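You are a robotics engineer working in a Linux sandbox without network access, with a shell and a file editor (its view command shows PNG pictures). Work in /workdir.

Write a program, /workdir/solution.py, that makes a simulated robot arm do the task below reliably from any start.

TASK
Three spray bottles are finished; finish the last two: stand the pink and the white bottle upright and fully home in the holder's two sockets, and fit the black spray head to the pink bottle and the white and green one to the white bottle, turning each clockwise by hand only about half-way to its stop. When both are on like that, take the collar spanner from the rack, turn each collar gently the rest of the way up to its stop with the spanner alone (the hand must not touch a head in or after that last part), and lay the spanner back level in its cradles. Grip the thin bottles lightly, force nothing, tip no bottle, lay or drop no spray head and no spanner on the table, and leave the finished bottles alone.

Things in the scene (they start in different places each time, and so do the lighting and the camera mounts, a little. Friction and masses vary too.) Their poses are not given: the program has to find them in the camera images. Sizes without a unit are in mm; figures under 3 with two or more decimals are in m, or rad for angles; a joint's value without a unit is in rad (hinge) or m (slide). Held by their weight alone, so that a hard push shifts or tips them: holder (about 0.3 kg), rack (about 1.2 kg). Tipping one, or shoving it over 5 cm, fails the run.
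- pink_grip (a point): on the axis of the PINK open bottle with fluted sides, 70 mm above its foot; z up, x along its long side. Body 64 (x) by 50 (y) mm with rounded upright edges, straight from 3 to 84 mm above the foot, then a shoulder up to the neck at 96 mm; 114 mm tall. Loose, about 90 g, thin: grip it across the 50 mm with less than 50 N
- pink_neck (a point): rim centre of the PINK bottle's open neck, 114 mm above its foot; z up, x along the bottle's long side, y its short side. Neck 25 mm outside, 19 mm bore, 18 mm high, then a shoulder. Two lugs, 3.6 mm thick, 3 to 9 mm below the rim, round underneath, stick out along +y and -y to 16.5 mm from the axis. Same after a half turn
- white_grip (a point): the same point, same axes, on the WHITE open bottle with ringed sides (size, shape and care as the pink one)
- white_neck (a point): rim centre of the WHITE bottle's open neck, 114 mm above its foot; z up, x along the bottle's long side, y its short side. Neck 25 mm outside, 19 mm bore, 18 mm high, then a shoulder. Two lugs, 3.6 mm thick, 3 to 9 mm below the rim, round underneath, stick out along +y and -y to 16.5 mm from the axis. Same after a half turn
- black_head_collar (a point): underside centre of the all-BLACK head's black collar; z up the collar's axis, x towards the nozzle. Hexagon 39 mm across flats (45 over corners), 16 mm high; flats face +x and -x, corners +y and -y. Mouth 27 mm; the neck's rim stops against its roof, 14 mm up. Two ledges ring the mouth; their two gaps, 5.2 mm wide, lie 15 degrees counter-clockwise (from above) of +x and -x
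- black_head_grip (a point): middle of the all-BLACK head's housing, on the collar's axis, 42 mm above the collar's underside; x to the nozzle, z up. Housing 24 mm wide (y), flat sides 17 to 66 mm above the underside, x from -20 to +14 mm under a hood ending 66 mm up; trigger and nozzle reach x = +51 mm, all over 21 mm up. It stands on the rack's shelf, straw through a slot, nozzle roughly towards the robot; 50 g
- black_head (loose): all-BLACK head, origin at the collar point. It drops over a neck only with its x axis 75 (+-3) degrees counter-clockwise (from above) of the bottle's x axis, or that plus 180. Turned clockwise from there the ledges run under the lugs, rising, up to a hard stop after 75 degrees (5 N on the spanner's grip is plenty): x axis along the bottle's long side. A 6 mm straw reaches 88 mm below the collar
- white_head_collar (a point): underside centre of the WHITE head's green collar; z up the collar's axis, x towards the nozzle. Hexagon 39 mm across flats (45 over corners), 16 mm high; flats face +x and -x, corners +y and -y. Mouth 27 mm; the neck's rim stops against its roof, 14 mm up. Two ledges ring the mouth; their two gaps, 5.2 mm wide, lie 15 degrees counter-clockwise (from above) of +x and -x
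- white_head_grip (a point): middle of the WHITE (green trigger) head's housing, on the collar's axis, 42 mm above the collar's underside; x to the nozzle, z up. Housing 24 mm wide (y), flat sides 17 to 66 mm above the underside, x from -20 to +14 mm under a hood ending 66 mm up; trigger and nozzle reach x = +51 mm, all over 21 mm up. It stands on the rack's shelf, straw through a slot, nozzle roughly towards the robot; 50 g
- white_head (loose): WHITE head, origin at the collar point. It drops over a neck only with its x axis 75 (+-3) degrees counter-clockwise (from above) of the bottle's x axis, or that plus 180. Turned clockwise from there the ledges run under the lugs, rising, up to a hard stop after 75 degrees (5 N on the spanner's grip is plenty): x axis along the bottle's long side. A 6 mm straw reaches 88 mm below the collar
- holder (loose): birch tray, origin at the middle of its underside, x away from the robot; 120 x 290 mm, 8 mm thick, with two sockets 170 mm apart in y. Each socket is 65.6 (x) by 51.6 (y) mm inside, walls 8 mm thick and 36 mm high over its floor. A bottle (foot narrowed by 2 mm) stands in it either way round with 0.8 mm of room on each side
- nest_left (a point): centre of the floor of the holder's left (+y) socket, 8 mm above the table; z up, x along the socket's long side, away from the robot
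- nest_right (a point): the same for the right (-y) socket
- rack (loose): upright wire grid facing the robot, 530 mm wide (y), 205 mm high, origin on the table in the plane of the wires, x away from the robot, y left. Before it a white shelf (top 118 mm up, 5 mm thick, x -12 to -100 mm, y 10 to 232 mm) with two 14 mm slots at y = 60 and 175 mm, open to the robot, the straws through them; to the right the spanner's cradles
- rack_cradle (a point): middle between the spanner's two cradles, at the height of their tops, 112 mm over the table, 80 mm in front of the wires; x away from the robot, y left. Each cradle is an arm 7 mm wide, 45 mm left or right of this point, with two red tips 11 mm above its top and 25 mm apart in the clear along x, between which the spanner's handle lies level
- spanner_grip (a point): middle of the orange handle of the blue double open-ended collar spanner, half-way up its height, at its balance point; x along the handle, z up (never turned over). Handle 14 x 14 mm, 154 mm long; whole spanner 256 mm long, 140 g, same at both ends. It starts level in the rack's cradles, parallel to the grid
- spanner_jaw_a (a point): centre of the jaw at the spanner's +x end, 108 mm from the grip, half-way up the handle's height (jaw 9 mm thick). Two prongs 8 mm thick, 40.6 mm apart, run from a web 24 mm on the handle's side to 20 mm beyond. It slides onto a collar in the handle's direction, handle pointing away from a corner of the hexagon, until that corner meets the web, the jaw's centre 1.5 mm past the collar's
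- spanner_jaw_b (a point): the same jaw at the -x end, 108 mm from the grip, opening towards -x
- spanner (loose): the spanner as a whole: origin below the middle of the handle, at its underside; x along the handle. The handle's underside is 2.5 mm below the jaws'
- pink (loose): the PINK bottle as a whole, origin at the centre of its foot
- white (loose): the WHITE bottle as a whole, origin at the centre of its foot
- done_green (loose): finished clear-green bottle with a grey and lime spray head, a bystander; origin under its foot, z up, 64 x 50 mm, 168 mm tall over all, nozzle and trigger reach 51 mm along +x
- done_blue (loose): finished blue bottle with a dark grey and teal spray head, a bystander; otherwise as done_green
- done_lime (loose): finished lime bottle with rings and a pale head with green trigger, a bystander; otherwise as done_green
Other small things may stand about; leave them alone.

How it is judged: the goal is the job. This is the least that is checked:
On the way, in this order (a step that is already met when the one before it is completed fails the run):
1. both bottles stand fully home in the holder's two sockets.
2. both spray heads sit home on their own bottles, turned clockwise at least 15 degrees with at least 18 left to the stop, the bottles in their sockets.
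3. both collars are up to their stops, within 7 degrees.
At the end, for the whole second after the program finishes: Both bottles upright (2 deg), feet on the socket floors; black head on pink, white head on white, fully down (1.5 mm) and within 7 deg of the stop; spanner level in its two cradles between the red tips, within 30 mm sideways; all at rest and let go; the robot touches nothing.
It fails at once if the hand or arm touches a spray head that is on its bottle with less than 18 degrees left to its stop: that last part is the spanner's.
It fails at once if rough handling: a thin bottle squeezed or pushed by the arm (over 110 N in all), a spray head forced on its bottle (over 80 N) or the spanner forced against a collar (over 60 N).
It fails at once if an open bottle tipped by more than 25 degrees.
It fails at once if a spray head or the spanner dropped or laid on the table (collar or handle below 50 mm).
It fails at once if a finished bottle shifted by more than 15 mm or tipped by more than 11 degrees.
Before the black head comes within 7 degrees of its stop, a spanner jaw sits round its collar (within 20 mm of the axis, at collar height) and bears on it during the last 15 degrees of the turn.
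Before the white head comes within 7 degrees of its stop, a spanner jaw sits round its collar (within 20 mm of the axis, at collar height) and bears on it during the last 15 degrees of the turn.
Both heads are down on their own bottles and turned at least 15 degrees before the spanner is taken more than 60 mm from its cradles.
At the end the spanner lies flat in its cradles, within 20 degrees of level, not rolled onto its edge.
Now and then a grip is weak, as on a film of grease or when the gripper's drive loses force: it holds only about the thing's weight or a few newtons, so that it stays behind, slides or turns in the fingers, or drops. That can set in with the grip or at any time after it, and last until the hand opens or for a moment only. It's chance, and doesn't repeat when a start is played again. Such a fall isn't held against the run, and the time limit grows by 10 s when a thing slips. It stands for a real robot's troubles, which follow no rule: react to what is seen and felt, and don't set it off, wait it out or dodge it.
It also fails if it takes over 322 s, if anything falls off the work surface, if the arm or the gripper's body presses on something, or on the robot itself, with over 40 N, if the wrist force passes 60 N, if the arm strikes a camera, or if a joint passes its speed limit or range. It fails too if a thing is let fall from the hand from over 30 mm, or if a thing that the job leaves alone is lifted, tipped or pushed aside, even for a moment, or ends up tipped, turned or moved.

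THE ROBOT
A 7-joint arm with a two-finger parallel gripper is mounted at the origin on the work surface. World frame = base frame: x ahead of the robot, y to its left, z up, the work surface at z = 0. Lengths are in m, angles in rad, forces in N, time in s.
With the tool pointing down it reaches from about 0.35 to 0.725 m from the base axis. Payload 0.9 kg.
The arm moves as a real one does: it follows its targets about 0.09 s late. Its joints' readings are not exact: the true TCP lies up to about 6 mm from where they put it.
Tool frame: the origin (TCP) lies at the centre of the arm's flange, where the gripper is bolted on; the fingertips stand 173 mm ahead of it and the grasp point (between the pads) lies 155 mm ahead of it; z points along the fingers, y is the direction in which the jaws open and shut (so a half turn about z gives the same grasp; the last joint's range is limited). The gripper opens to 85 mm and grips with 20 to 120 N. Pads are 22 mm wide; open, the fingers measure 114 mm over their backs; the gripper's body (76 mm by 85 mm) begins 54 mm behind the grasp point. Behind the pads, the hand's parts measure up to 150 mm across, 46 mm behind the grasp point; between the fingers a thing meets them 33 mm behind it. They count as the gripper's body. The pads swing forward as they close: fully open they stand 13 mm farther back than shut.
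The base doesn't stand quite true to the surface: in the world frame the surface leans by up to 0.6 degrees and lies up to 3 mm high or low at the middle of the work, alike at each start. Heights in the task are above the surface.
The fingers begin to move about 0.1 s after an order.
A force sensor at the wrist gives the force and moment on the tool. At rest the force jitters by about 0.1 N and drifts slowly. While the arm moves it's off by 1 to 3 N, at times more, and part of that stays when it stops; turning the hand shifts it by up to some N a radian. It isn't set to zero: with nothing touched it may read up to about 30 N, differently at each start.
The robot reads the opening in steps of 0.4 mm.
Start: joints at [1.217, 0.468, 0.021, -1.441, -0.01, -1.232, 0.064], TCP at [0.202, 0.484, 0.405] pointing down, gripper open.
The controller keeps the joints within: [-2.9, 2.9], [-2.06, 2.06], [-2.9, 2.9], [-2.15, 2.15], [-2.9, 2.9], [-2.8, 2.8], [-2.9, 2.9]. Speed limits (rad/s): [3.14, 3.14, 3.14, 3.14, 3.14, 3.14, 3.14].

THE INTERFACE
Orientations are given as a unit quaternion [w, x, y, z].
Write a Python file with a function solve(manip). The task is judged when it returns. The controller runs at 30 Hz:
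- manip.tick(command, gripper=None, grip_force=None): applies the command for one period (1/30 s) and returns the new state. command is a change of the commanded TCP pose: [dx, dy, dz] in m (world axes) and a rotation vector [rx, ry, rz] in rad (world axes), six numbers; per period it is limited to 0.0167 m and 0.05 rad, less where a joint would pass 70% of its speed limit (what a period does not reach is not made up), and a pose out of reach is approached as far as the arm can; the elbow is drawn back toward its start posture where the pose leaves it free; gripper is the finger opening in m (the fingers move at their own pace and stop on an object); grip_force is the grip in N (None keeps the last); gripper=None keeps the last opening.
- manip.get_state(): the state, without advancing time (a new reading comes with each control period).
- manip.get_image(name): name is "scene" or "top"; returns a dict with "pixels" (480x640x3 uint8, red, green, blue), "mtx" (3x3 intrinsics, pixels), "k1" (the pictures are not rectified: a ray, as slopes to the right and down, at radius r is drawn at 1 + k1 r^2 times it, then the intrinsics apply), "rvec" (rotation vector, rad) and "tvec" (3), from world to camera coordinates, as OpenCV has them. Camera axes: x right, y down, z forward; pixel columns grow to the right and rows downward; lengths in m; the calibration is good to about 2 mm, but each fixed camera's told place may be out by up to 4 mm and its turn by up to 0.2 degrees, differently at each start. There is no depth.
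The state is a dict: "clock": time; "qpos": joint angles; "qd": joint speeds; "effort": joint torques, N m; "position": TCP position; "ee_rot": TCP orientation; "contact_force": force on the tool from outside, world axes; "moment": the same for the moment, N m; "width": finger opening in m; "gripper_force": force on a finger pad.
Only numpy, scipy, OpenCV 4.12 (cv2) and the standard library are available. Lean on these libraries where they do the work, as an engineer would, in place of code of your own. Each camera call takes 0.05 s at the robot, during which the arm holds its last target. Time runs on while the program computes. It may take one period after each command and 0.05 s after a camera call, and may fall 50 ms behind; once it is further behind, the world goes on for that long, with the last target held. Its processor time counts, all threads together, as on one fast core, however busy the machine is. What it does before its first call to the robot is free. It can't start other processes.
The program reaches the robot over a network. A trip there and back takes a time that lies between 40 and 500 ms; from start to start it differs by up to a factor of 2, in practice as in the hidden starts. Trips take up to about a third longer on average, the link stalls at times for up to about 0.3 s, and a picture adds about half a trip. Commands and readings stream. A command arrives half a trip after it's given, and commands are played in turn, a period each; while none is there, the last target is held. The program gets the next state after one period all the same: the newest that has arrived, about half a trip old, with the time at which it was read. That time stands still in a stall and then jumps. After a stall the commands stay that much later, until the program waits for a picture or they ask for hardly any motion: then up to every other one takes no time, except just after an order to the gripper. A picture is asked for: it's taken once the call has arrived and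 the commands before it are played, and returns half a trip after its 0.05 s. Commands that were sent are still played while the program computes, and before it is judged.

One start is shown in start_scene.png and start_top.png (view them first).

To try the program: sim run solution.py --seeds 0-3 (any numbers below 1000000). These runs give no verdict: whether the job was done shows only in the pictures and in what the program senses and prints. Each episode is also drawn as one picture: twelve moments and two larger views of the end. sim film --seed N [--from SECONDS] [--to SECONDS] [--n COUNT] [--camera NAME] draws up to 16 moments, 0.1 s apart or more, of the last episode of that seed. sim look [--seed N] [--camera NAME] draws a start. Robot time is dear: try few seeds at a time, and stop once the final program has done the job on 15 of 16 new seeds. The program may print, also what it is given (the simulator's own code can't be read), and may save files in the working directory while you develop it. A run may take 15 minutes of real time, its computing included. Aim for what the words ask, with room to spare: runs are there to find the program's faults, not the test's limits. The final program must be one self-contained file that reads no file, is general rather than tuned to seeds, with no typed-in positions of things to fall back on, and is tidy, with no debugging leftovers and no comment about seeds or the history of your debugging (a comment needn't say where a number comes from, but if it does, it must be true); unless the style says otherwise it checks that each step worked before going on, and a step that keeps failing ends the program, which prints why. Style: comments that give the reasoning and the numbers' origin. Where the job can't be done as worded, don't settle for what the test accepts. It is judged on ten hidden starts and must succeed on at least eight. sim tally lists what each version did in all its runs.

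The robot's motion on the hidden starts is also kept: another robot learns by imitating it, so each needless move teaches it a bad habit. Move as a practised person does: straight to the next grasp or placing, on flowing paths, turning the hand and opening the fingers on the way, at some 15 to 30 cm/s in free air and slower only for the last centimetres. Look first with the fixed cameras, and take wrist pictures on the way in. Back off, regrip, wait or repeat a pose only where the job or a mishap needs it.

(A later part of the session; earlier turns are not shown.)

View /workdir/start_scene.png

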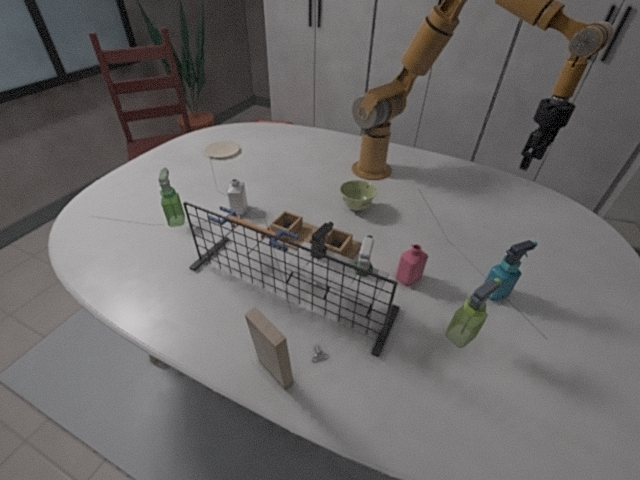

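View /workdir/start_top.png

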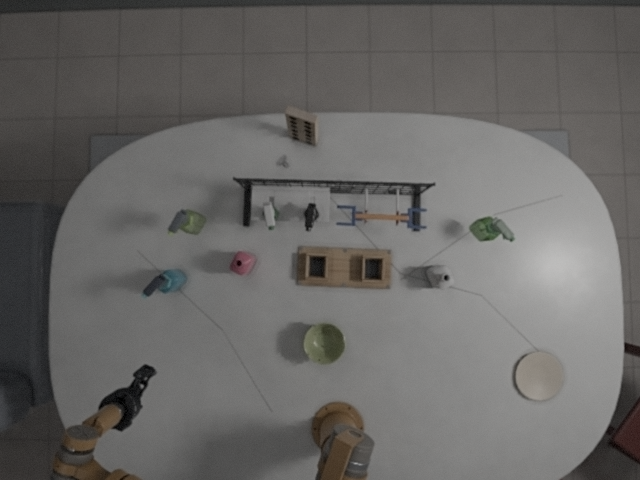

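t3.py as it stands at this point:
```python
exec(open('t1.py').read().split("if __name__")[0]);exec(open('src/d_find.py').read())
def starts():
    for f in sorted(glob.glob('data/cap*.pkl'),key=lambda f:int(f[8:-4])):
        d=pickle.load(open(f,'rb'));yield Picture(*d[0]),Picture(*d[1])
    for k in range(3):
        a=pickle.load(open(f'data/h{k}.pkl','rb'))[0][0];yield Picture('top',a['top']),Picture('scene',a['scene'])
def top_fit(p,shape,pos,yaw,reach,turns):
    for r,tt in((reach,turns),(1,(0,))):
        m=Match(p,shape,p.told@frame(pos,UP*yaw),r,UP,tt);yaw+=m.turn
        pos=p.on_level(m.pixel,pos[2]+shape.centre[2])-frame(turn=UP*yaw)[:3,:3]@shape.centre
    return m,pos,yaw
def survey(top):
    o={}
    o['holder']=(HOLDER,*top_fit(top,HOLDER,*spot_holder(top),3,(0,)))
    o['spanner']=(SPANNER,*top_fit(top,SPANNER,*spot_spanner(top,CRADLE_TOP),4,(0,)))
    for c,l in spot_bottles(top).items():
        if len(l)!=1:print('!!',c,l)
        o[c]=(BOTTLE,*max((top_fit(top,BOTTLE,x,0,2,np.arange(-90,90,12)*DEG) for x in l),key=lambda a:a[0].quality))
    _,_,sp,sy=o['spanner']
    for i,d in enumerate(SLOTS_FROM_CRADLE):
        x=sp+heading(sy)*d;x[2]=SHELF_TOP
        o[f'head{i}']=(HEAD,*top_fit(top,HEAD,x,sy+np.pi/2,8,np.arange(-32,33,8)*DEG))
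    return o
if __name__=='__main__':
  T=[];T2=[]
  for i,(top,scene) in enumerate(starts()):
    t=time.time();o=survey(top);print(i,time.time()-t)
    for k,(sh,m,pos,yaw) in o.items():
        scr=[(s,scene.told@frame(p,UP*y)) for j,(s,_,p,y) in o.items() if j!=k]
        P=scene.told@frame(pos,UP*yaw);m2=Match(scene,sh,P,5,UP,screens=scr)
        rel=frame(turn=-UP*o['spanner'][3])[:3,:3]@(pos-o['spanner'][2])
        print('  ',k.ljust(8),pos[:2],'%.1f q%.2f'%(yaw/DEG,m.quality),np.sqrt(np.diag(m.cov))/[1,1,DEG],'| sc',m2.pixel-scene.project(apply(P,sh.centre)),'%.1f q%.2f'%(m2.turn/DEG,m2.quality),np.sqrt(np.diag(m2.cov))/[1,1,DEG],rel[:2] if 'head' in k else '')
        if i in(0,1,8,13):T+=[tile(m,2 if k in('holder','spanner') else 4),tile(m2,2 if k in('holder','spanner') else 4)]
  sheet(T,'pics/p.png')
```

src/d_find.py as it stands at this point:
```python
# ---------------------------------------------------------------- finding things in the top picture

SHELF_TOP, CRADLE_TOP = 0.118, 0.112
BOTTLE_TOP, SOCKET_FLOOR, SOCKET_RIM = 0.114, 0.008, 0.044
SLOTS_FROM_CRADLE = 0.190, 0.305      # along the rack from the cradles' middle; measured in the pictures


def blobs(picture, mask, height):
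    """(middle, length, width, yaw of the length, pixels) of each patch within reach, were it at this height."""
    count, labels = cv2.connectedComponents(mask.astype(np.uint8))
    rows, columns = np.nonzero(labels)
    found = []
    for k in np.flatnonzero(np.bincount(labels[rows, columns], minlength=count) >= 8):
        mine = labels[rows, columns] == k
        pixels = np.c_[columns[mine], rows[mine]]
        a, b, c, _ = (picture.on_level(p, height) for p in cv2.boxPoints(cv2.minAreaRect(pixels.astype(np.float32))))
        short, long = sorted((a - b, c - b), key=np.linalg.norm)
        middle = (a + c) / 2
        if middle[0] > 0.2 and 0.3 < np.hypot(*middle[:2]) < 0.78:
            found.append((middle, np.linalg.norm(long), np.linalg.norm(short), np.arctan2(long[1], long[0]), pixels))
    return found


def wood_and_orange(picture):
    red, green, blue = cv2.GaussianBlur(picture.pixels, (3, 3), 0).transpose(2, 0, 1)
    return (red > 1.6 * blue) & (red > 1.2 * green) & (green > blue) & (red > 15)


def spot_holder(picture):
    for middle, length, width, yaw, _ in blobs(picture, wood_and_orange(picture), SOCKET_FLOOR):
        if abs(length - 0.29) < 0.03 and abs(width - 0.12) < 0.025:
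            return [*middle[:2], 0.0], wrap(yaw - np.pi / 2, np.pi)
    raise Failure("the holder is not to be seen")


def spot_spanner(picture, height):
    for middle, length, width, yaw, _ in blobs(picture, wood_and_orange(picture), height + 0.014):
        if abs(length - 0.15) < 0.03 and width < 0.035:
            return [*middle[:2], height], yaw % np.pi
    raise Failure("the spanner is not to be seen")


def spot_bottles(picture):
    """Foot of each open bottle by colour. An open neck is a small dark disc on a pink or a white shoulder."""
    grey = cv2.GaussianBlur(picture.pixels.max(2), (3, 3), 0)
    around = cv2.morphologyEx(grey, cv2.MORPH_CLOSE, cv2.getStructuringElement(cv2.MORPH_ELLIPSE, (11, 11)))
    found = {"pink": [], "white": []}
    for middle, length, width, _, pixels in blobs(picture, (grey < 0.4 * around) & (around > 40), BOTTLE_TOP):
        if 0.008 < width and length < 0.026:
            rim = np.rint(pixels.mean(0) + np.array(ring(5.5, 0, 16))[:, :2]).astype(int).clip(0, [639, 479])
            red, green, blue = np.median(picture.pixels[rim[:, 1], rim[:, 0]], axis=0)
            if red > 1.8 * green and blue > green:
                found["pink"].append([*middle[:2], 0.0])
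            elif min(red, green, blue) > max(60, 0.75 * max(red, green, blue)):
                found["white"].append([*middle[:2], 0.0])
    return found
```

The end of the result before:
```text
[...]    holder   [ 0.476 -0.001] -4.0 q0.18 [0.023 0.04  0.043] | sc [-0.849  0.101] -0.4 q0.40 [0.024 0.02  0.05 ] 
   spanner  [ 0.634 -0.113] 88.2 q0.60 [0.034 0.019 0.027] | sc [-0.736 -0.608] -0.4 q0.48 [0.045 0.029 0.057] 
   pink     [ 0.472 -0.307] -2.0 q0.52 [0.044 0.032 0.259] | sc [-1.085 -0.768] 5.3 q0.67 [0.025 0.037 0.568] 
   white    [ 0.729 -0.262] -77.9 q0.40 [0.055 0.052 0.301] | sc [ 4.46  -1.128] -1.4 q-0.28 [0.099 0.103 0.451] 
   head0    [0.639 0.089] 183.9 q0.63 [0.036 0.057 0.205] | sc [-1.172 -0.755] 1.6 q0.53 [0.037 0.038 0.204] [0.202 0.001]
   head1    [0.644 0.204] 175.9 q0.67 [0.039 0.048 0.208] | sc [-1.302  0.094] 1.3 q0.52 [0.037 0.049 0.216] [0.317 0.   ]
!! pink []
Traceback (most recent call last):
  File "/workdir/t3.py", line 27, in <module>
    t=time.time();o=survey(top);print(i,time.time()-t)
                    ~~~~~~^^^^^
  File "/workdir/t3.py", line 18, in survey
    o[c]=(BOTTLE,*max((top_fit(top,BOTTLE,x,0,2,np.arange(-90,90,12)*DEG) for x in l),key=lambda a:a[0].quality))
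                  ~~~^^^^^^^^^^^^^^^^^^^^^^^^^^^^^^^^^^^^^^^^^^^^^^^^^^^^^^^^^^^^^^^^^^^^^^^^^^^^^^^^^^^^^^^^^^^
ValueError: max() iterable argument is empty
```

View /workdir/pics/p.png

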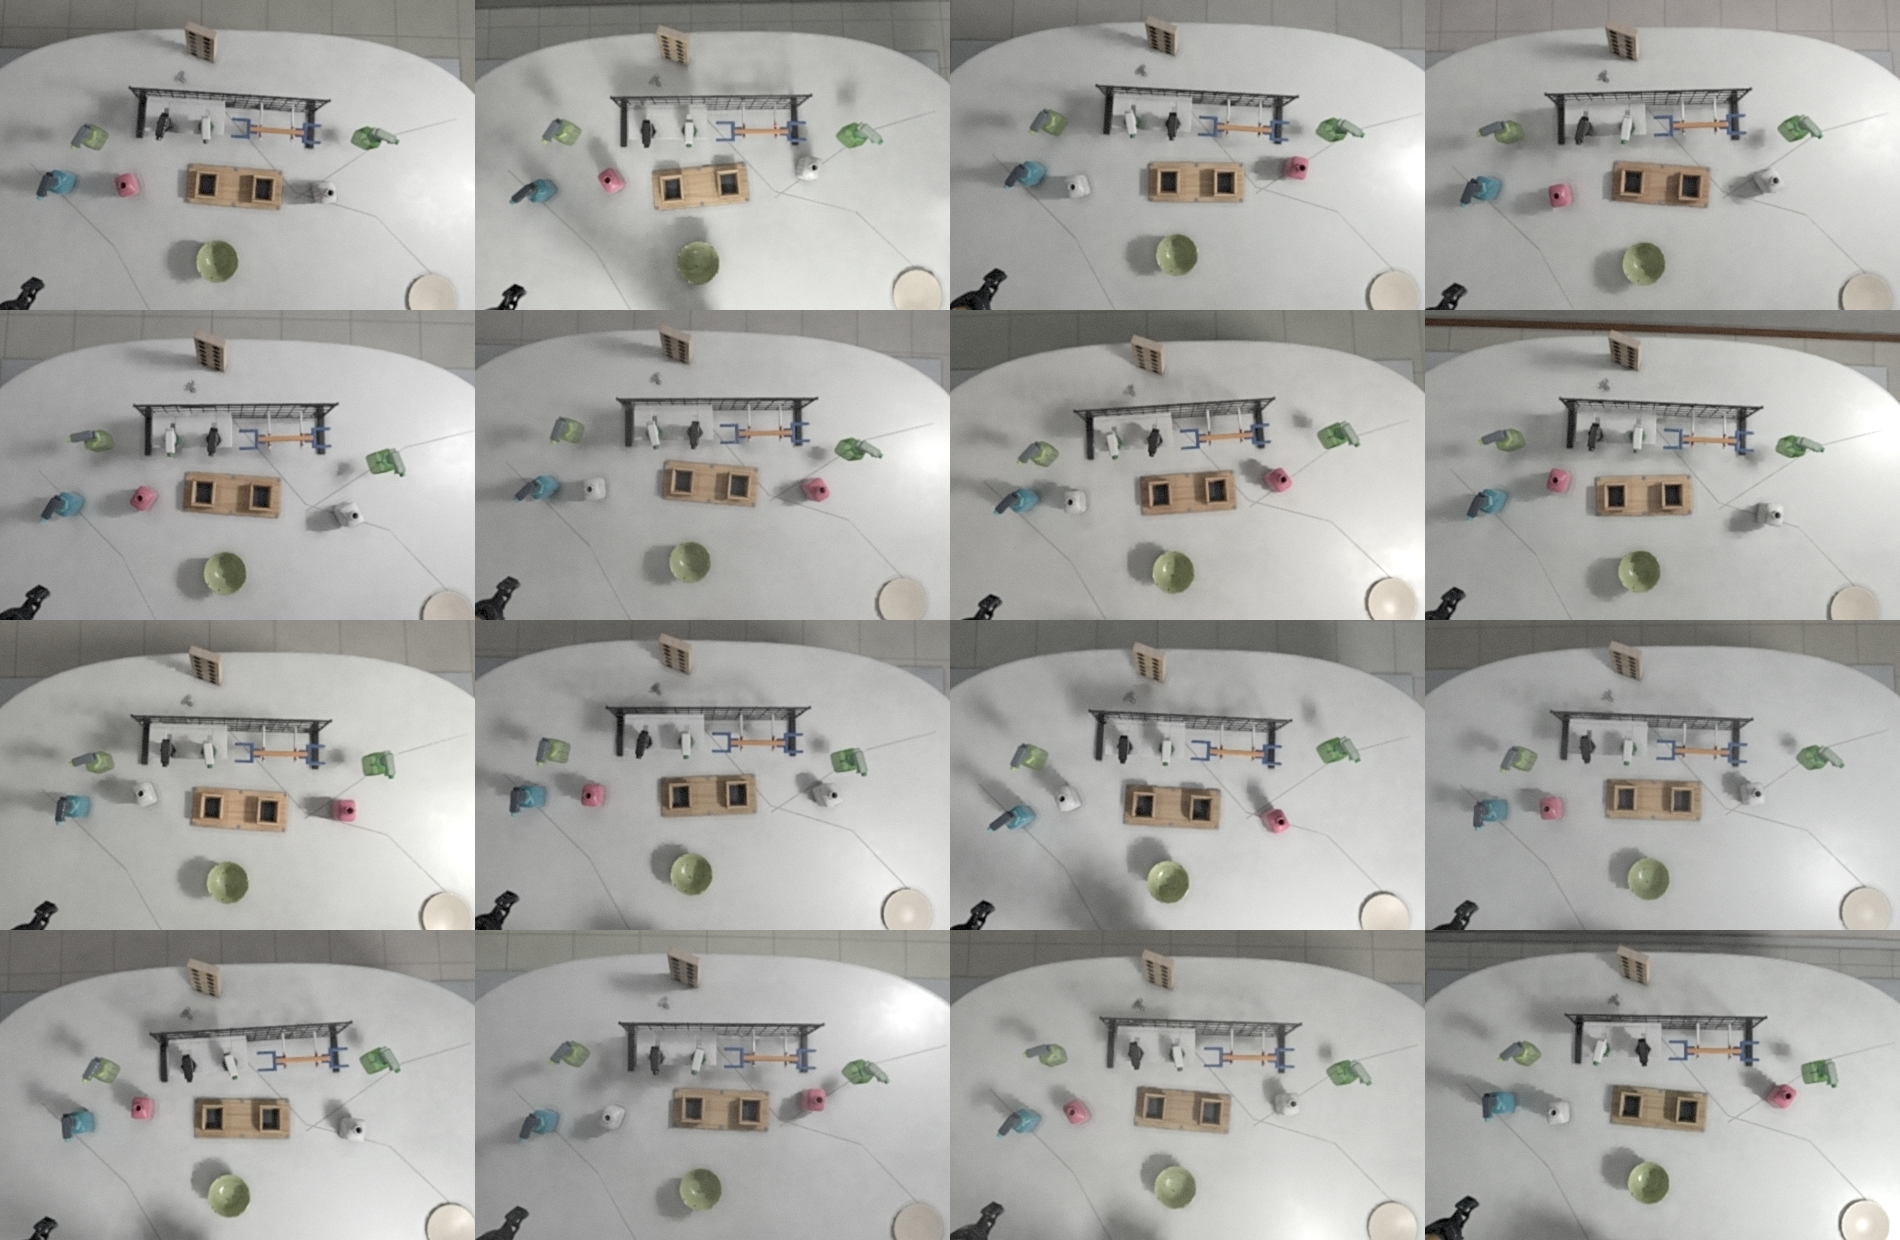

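```bash
cd /workdir; python3 - <<'E'
s=open('src/d_find.py').read()
i=s.index('def spot_bottles')
s=s[:i]+'''def spot_bottles(picture):
    """Likely feet of each open bottle, best first: an open neck is a dark disc with a brighter shoulder all round."""
    image = cv2.GaussianBlur(picture.pixels, (5, 5), 0)
    grey = image.max(2)
    circle = np.rint(ring(5.0, 0, 16))[:, :2].astype(int)        # the bore's radius is 3.4 pixels
    around = np.sort([np.roll(grey, step, (0, 1)) for step in circle], axis=0)[2]
    contrast = (around + 5) / (grey + 5)
    peaks = np.argwhere((contrast > 1.6) & (contrast == cv2.dilate(contrast, np.ones((9, 9)))))
    found = {"pink": [], "white": []}
    for row, column in sorted(peaks, key=lambda peak: -contrast[tuple(peak)]):
        x, y, _ = picture.on_level((column, row), BOTTLE_TOP)
        if x > 0.2 and 0.3 < np.hypot(x, y) < 0.75:
            red, green, blue = np.median(image[tuple((circle + (row, column)).T.clip(0, [[479], [639]]))], axis=0)
            if red > 1.8 * green and blue > green:
                found["pink"].append([x, y, 0.0,contrast[row,column]])
            elif min(red, green, blue) > max(50, 0.7 * max(red, green, blue)):
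                found["white"].append([x, y, 0.0,contrast[row,column]])
    return found


'''
open('src/d_find.py','w').write(s)
E
cat > t4.py <<'E'
exec(open('t3.py').read().split("if __name__")[0])
T=[]
for i,(top,scene) in enumerate(starts()):
    t=time.time();f=spot_bottles(top);print(i,round(time.time()-t,2),{k:np.round(v,2).tolist() for k,v in f.items()})
    for k in f:
      if f[k]:
        for p in(top,scene):
            u=p.project(apply(p.told,[*f[k][0][:2],.06])).astype(int)
            T.append(cv2.resize((255*(window(p,u-(19,25),np.array([38,50])).clip(0,280)/280)**.5).astype(np.uint8),None,fx=4,fy=4,interpolation=cv2.INTER_CUBIC))
sheet(T,'pics/p.png')
E
python3 t4.py
```

View /workdir/pics/p.png

```text
Traceback (most recent call last):
  File "/workdir/t4.py", line 1, in <module>
    exec(open('t3.py').read().split("if __name__")[0])
    ~~~~^^^^^^^^^^^^^^^^^^^^^^^^^^^^^^^^^^^^^^^^^^^^^^
  File "<string>", line 1
    exec(open('t1.py').read().split("
                                    ^
SyntaxError: unterminated string literal (detected at line 1)
```

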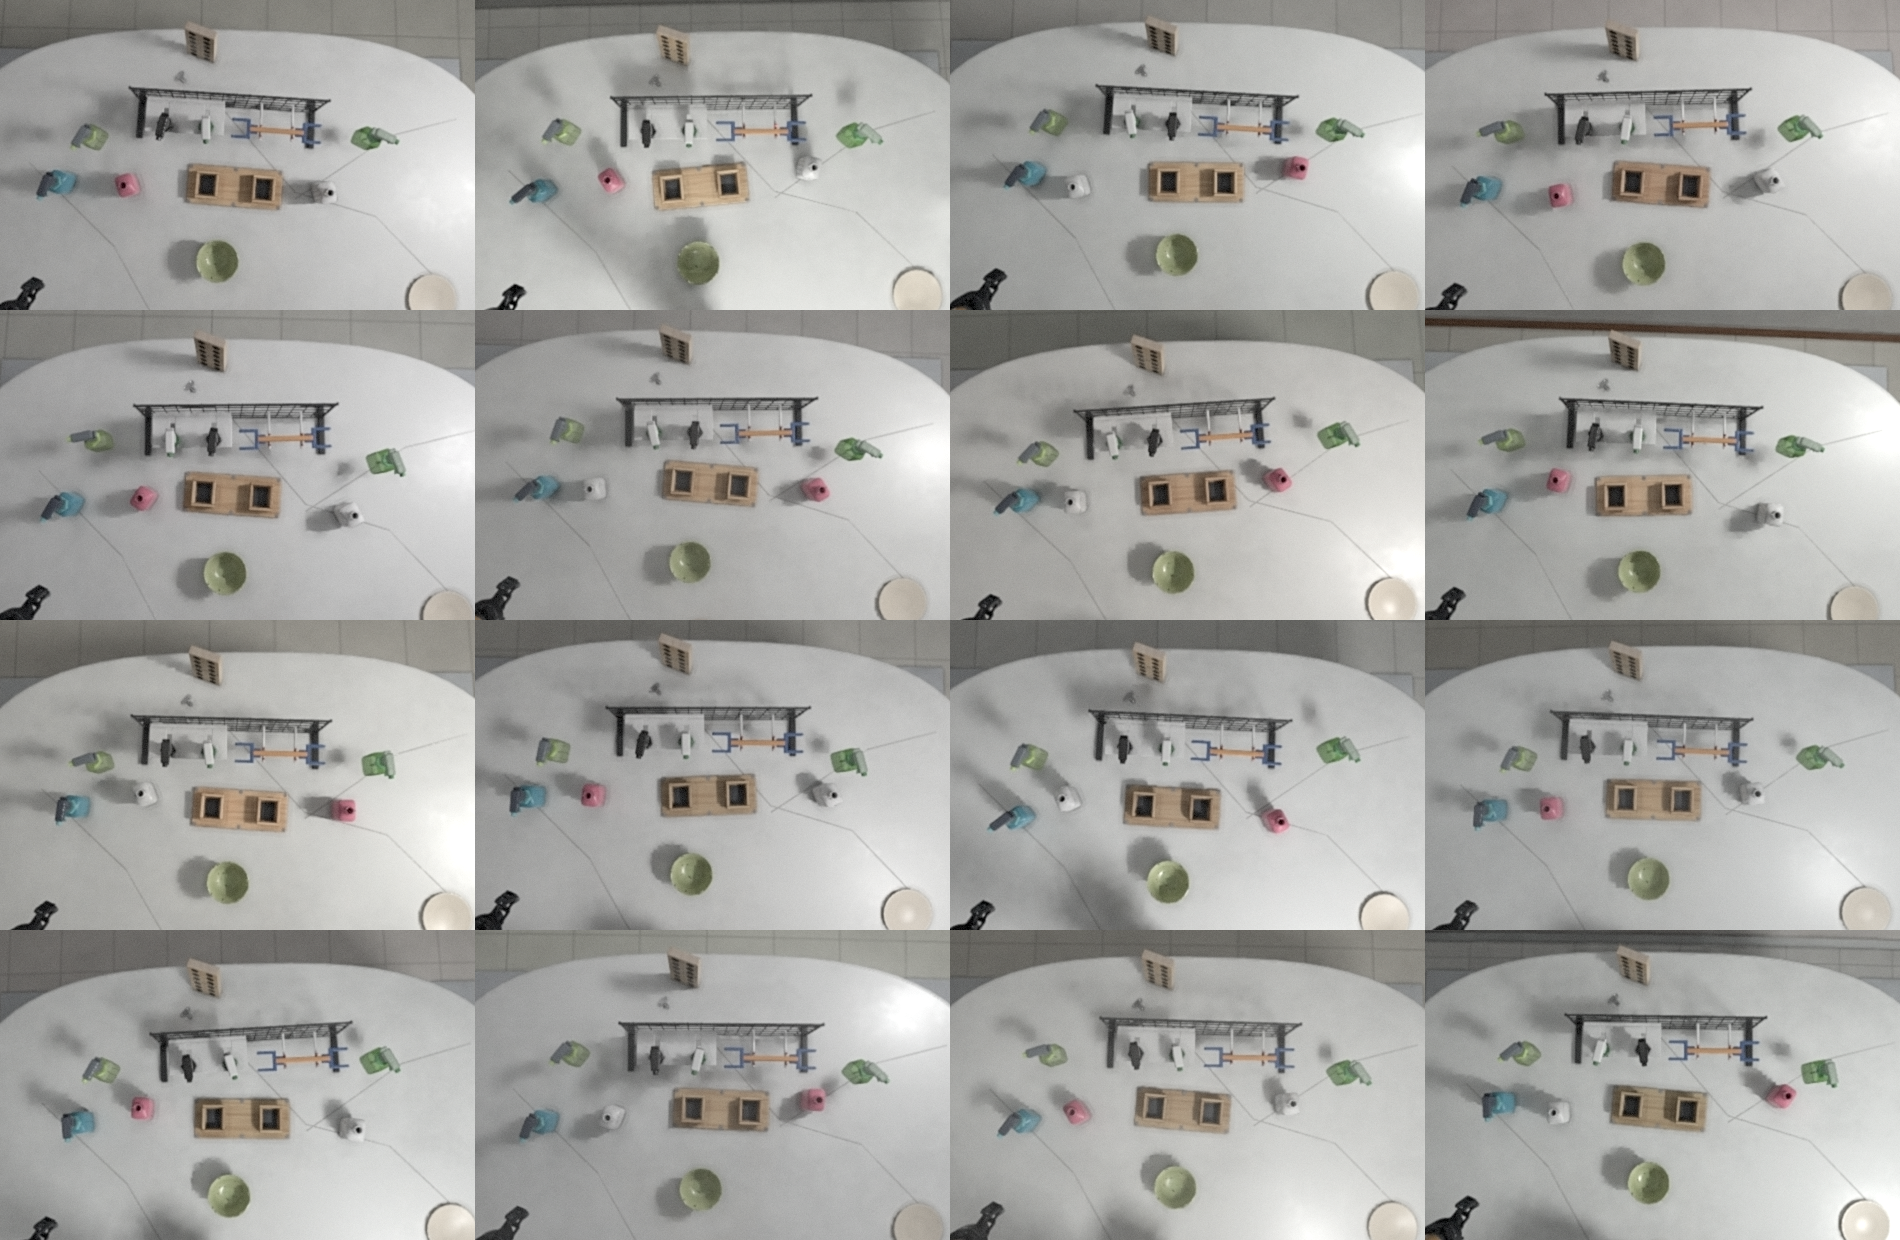

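```bash
cd /workdir; sed -i '1s/.*/exec(open("t3.py").read().split("\\nif __name__")[0])/' t4.py; python3 t4.py
```

```text
0 0.08 {'pink': [[0.49, 0.31, 0.0, 4.29]], 'white': [[0.48, -0.28, 0.0, 7.03], [0.61, -0.21, 0.0, 3.76], [0.72, -0.07, 0.0, 3.39], [0.69, 0.19, 0.0, 3.18], [0.62, 0.08, 0.0, 2.88], [0.63, 0.21, 0.0, 2.36], [0.72, 0.02, 0.0, 2.33], [0.65, 0.1, 0.0, 2.3], [0.63, 0.27, 0.0, 2.28], [0.72, -0.09, 0.0, 2.2], [0.66, 0.06, 0.0, 2.12], [0.69, -0.22, 0.0, 2.06], [0.75, -0.03, 0.0, 2.03], [0.21, -0.5, 0.0, 1.99], [0.23, -0.52, 0.0, 1.72], [0.68, -0.0, 0.0, 1.64]]}
1 0.06 {'pink': [[0.51, 0.3, 0.0, 4.93]], 'white': [[0.53, -0.29, 0.0, 5.49], [0.64, 0.08, 0.0, 2.85], [0.61, 0.25, 0.0, 2.66], [0.6, 0.07, 0.0, 2.31], [0.68, -0.24, 0.0, 2.29], [0.6, -0.24, 0.0, 2.24], [0.64, 0.05, 0.0, 2.04], [0.74, -0.09, 0.0, 2.02], [0.65, -0.09, 0.0, 1.97], [0.23, -0.6, 0.0, 1.91], [0.67, 0.19, 0.0, 1.82], [0.71, -0.24, 0.0, 1.8], [0.62, -0.02, 0.0, 1.71], [0.74, 0.02, 0.0, 1.68], [0.74, 0.1, 0.0, 1.66], [0.67, -0.02, 0.0, 1.64], [0.23, -0.52, 0.0, 1.62], [0.74, -0.02, 0.0, 1.61]]}
2 0.06 {'pink': [[0.53, -0.31, 0.0, 5.33]], 'white': [[0.46, 0.34, 0.0, 4.43], [0.71, -0.11, 0.0, 3.55], [0.71, -0.09, 0.0, 3.38], [0.74, -0.06, 0.0, 2.71], [0.74, 0.05, 0.0, 2.7], [0.61, 0.17, 0.0, 2.25], [0.74, 0.03, 0.0, 2.22], [0.69, 0.17, 0.0, 2.22], [0.74, 0.08, 0.0, 2.14], [0.67, 0.06, 0.0, 1.99], [0.73, -0.11, 0.0, 1.91], [0.61, 0.06, 0.0, 1.89], [0.74, -0.02, 0.0, 1.89], [0.71, -0.01, 0.0, 1.81], [0.6, -0.24, 0.0, 1.8], [0.67, -0.02, 0.0, 1.76], [0.62, -0.19, 0.0, 1.73], [0.71, -0.2, 0.0, 1.71], [0.71, -0.15, 0.0, 1.65], [0.74, -0.0, 0.0, 1.64], [0.65, 0.15, 0.0, 1.62], [0.23, -0.53, 0.0, 1.62], [0.62, -0.02, 0.0, 1.61], [0.73, -0.13, 0.0, 1.61]]}
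3 0.06 {'pink': [[0.47, 0.28, 0.0, 3.82]], 'white': [[0.51, -0.32, 0.0, 5.12], [0.63, -0.21, 0.0, 3.32], [0.62, 0.27, 0.0, 2.51], [0.68, 0.21, 0.0, 2.25], [0.65, 0.07, 0.0, 2.0], [0.61, 0.1, 0.0, 1.98], [0.65, -0.16, 0.0, 1.92], [0.2, -0.5, 0.0, 1.87], [0.63, 0.0, 0.0, 1.73], [0.66, 0.11, 0.0, 1.68], [0.68, 0.0, 0.0, 1.63], [0.72, -0.09, 0.0, 1.6]]}
4 0.06 {'pink': [[0.47, 0.28, 0.0, 3.58]], 'white': [[0.44, -0.31, 0.0, 6.36], [0.62, -0.22, 0.0, 3.41], [0.74, 0.11, 0.0, 3.1], [0.68, 0.2, 0.0, 3.01], [0.67, 0.08, 0.0, 2.51], [0.56, -0.45, 0.0, 2.38], [0.74, 0.08, 0.0, 2.38], [0.6, 0.26, 0.0, 2.11], [0.74, -0.07, 0.0, 2.09], [0.71, -0.06, 0.0, 2.0], [0.74, -0.04, 0.0, 1.98], [0.7, 0.27, 0.0, 1.97], [0.74, 0.04, 0.0, 1.93], [0.74, 0.0, 0.0, 1.77], [0.62, 0.0, 0.0, 1.76], [0.67, 0.0, 0.0, 1.76], [0.2, -0.5, 0.0, 1.69], [0.61, 0.09, 0.0, 1.69], [0.23, -0.52, 0.0, 1.68], [0.71, 0.01, 0.0, 1.68], [0.71, -0.03, 0.0, 1.66], [0.6, 0.2, 0.0, 1.66], [0.64, -0.17, 0.0, 1.66], [0.71, -0.13, 0.0, 1.64], [0.71, -0.09, 0.0, 1.61]]}
5 0.06 {'pink': [[0.49, -0.33, 0.0, 2.84]], 'white': [[0.48, 0.33, 0.0, 3.8], [0.74, 0.1, 0.0, 2.16], [0.74, 0.07, 0.0, 2.13], [0.74, 0.14, 0.0, 2.13], [0.68, 0.15, 0.0, 2.06], [0.6, 0.15, 0.0, 1.97], [0.74, -0.01, 0.0, 1.89], [0.23, -0.52, 0.0, 1.88], [0.67, -0.04, 0.0, 1.87], [0.64, 0.17, 0.0, 1.75], [0.74, -0.08, 0.0, 1.74], [0.62, -0.05, 0.0, 1.72], [0.61, 0.23, 0.0, 1.72], [0.7, -0.25, 0.0, 1.69], [0.66, -0.21, 0.0, 1.69], [0.62, -0.26, 0.0, 1.65], [0.74, 0.03, 0.0, 1.64]]}
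6 0.06 {'pink': [[0.53, -0.28, 0.0, 4.7]], 'white': [[0.48, 0.33, 0.0, 6.19], [0.61, 0.2, 0.0, 2.66], [0.62, 0.1, 0.0, 2.49], [0.63, -0.22, 0.0, 2.47], [0.23, -0.52, 0.0, 2.03], [0.71, -0.21, 0.0, 1.97], [0.61, 0.27, 0.0, 1.97], [0.63, 0.0, 0.0, 1.93], [0.68, 0.09, 0.0, 1.79], [0.67, -0.16, 0.0, 1.78], [0.73, -0.09, 0.0, 1.7], [0.68, 0.01, 0.0, 1.64]]}
7 0.06 {'pink': [[0.52, 0.28, 0.0, 4.24]], 'white': [[0.44, -0.35, 0.0, 5.17], [0.75, -0.03, 0.0, 2.93], [0.75, 0.04, 0.0, 2.63], [0.68, 0.17, 0.0, 2.58], [0.66, 0.07, 0.0, 2.42], [0.61, -0.24, 0.0, 2.32], [0.75, -0.07, 0.0, 2.3], [0.75, -0.01, 0.0, 2.13], [0.61, 0.06, 0.0, 1.86], [0.21, -0.51, 0.0, 1.83], [0.62, 0.18, 0.0, 1.83], [0.69, -0.24, 0.0, 1.7], [0.65, 0.03, 0.0, 1.69], [0.68, -0.03, 0.0, 1.67], [0.53, 0.17, 0.0, 1.66]]}
8 0.06 {'pink': [[0.47, -0.31, 0.0, 3.62]], 'white': [[0.52, 0.28, 0.0, 5.45], [0.6, 0.09, 0.0, 2.56], [0.59, -0.21, 0.0, 2.46], [0.64, 0.11, 0.0, 2.3], [0.62, 0.28, 0.0, 2.17], [0.74, 0.05, 0.0, 2.07], [0.65, 0.07, 0.0, 2.0], [0.73, -0.18, 0.0, 1.95], [0.21, -0.51, 0.0, 1.94], [0.74, 0.03, 0.0, 1.92], [0.45, 0.52, 0.0, 1.91], [0.61, 0.01, 0.0, 1.8], [0.71, -0.06, 0.0, 1.72], [0.57, -0.43, 0.0, 1.66], [0.61, 0.22, 0.0, 1.63], [0.74, 0.12, 0.0, 1.62], [0.73, -0.16, 0.0, 1.61], [0.71, -0.02, 0.0, 1.61]]}
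9 0.06 {'pink': [[0.49, 0.33, 0.0, 3.76]], 'white': [[0.5, -0.36, 0.0, 5.87], [0.61, 0.25, 0.0, 2.74], [0.6, 0.07, 0.0, 2.61], [0.64, 0.08, 0.0, 2.49], [0.69, -0.23, 0.0, 2.26], [0.61, 0.2, 0.0, 2.17], [0.72, -0.11, 0.0, 1.98], [0.24, -0.53, 0.0, 1.96], [0.66, -0.18, 0.0, 1.86], [0.65, 0.05, 0.0, 1.83], [0.57, -0.44, 0.0, 1.82], [0.64, 0.17, 0.0, 1.78], [0.62, -0.01, 0.0, 1.77], [0.45, 0.55, 0.0, 1.75], [0.67, 0.19, 0.0, 1.75], [0.74, 0.1, 0.0, 1.71], [0.67, -0.01, 0.0, 1.67], [0.67, -0.05, 0.0, 1.63], [0.72, -0.08, 0.0, 1.62], [0.74, -0.09, 0.0, 1.62], [0.66, -0.09, 0.0, 1.61], [0.74, 0.06, 0.0, 1.6]]}
10 0.06 {'pink': [[0.45, -0.27, 0.0, 4.35]], 'white': [[0.51, 0.34, 0.0, 6.5], [0.61, 0.05, 0.0, 2.55], [0.65, 0.07, 0.0, 2.48], [0.24, -0.54, 0.0, 2.04], [0.65, 0.03, 0.0, 2.01], [0.62, 0.24, 0.0, 1.9], [0.67, -0.03, 0.0, 1.89], [0.66, -0.11, 0.0, 1.87], [0.68, 0.17, 0.0, 1.83], [0.24, -0.52, 0.0, 1.79], [0.62, -0.03, 0.0, 1.74], [0.21, -0.5, 0.0, 1.71], [0.74, 0.08, 0.0, 1.68], [0.24, -0.59, 0.0, 1.65]]}
11 0.06 {'pink': [[0.48, 0.33, 0.0, 2.6]], 'white': [[0.51, -0.27, 0.0, 3.92], [0.61, 0.1, 0.0, 2.47], [0.65, 0.08, 0.0, 1.94], [0.22, -0.51, 0.0, 1.82], [0.65, -0.15, 0.0, 1.79], [0.74, -0.04, 0.0, 1.79], [0.65, 0.11, 0.0, 1.74], [0.74, 0.05, 0.0, 1.72], [0.73, -0.17, 0.0, 1.72], [0.62, 0.01, 0.0, 1.69], [0.73, -0.1, 0.0, 1.63]]}
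12 0.06 {'pink': [[0.52, 0.29, 0.0, 3.82]], 'white': [[0.45, -0.33, 0.0, 6.95], [0.64, 0.04, 0.0, 2.85], [0.61, 0.01, 0.0, 2.64], [0.61, 0.21, 0.0, 2.55], [0.7, -0.27, 0.0, 2.55], [0.51, 0.49, 0.0, 2.49], [0.6, 0.14, 0.0, 2.37], [0.66, -0.28, 0.0, 2.34], [0.62, -0.27, 0.0, 2.25], [0.66, -0.13, 0.0, 2.1], [0.74, 0.06, 0.0, 2.09], [0.72, -0.15, 0.0, 2.03], [0.24, -0.55, 0.0, 2.01], [0.23, -0.52, 0.0, 1.92], [0.67, -0.06, 0.0, 1.92], [0.74, 0.02, 0.0, 1.85], [0.72, -0.03, 0.0, 1.82], [0.67, 0.15, 0.0, 1.77], [0.65, 0.01, 0.0, 1.75], [0.64, -0.22, 0.0, 1.7], [0.67, -0.22, 0.0, 1.67], [0.21, -0.51, 0.0, 1.65], [0.62, -0.06, 0.0, 1.62], [0.65, 0.21, 0.0, 1.61]]}
13 0.06 {'pink': [[0.53, -0.28, 0.0, 3.15]], 'white': [[0.47, 0.31, 0.0, 4.23], [0.73, -0.1, 0.0, 2.28], [0.73, -0.13, 0.0, 2.21], [0.73, 0.09, 0.0, 2.06], [0.6, 0.07, 0.0, 2.04], [0.73, 0.13, 0.0, 1.98], [0.64, 0.08, 0.0, 1.97], [0.73, -0.04, 0.0, 1.96], [0.73, -0.06, 0.0, 1.95], [0.73, -0.0, 0.0, 1.95], [0.64, 0.04, 0.0, 1.93], [0.73, 0.01, 0.0, 1.84], [0.66, 0.18, 0.0, 1.72], [0.58, -0.47, 0.0, 1.68], [0.61, -0.24, 0.0, 1.68], [0.63, -0.24, 0.0, 1.63], [0.63, -0.19, 0.0, 1.63], [0.61, 0.25, 0.0, 1.62]]}
14 0.06 {'pink': [[0.48, 0.33, 0.0, 2.15]], 'white': [[0.52, -0.29, 0.0, 3.58], [0.61, 0.04, 0.0, 2.36], [0.64, 0.06, 0.0, 2.18], [0.61, -0.25, 0.0, 2.08], [0.65, 0.02, 0.0, 2.04], [0.62, 0.23, 0.0, 1.85], [0.65, -0.26, 0.0, 1.83], [0.66, -0.11, 0.0, 1.82], [0.63, -0.11, 0.0, 1.78], [0.62, -0.04, 0.0, 1.69], [0.63, -0.2, 0.0, 1.65], [0.74, -0.04, 0.0, 1.63]]}
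15 0.06 {'pink': [[0.53, -0.35, 0.0, 4.9]], 'white': [[0.47, 0.31, 0.0, 4.3], [0.62, 0.06, 0.0, 2.63], [0.61, 0.2, 0.0, 2.42], [0.62, -0.23, 0.0, 2.37], [0.62, 0.25, 0.0, 2.3], [0.23, -0.51, 0.0, 2.07], [0.7, -0.23, 0.0, 2.05], [0.68, 0.07, 0.0, 1.95], [0.65, 0.16, 0.0, 1.89], [0.64, 0.17, 0.0, 1.88], [0.57, -0.48, 0.0, 1.75], [0.75, -0.01, 0.0, 1.75], [0.75, 0.02, 0.0, 1.74], [0.75, 0.0, 0.0, 1.73], [0.63, -0.01, 0.0, 1.72], [0.25, -0.56, 0.0, 1.69], [0.7, 0.25, 0.0, 1.67], [0.68, -0.02, 0.0, 1.66]]}
16 0.06 {'pink': [[0.5, -0.28, 0.0, 4.94]], 'white': [[0.5, 0.29, 0.0, 7.22], [0.63, 0.25, 0.0, 2.76], [0.61, 0.18, 0.0, 2.52], [0.61, 0.07, 0.0, 2.33], [0.65, 0.16, 0.0, 2.16], [0.67, -0.24, 0.0, 2.05], [0.67, -0.02, 0.0, 2.0], [0.22, -0.51, 0.0, 1.97], [0.64, 0.2, 0.0, 1.91], [0.64, -0.19, 0.0, 1.9], [0.21, -0.5, 0.0, 1.84], [0.24, -0.52, 0.0, 1.82], [0.71, -0.08, 0.0, 1.81], [0.74, 0.09, 0.0, 1.73], [0.59, -0.24, 0.0, 1.72], [0.65, -0.1, 0.0, 1.7], [0.24, -0.54, 0.0, 1.66], [0.74, 0.01, 0.0, 1.65], [0.67, 0.05, 0.0, 1.6], [0.61, -0.02, 0.0, 1.6]]}
17 0.06 {'pink': [[0.5, 0.28, 0.0, 2.48]], 'white': [[0.52, -0.31, 0.0, 3.62], [0.61, 0.07, 0.0, 2.42], [0.65, 0.09, 0.0, 2.25], [0.75, 0.03, 0.0, 2.18], [0.75, -0.01, 0.0, 2.05], [0.62, 0.26, 0.0, 2.05], [0.58, -0.45, 0.0, 2.04], [0.51, 0.51, 0.0, 1.98], [0.65, 0.05, 0.0, 1.89], [0.64, -0.08, 0.0, 1.83], [0.61, -0.23, 0.0, 1.78], [0.74, -0.07, 0.0, 1.76], [0.62, -0.01, 0.0, 1.71], [0.74, -0.05, 0.0, 1.69], [0.67, -0.02, 0.0, 1.67], [0.75, 0.06, 0.0, 1.65], [0.68, 0.19, 0.0, 1.61]]}
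18 0.05 {'pink': [[0.48, -0.32, 0.0, 3.54]], 'white': [[0.51, 0.33, 0.0, 4.29], [0.6, -0.24, 0.0, 3.73], [0.65, 0.07, 0.0, 2.69], [0.68, 0.18, 0.0, 2.52], [0.71, -0.15, 0.0, 2.48], [0.63, 0.24, 0.0, 2.33], [0.61, 0.06, 0.0, 2.27], [0.74, 0.04, 0.0, 2.06], [0.65, 0.04, 0.0, 1.99], [0.74, 0.01, 0.0, 1.89], [0.72, -0.05, 0.0, 1.86], [0.74, -0.03, 0.0, 1.86], [0.71, -0.12, 0.0, 1.81], [0.67, -0.02, 0.0, 1.78], [0.21, -0.5, 0.0, 1.71], [0.74, -0.09, 0.0, 1.7], [0.62, 0.18, 0.0, 1.65], [0.71, -0.02, 0.0, 1.6]]}
```

View /workdir/pics/p.png

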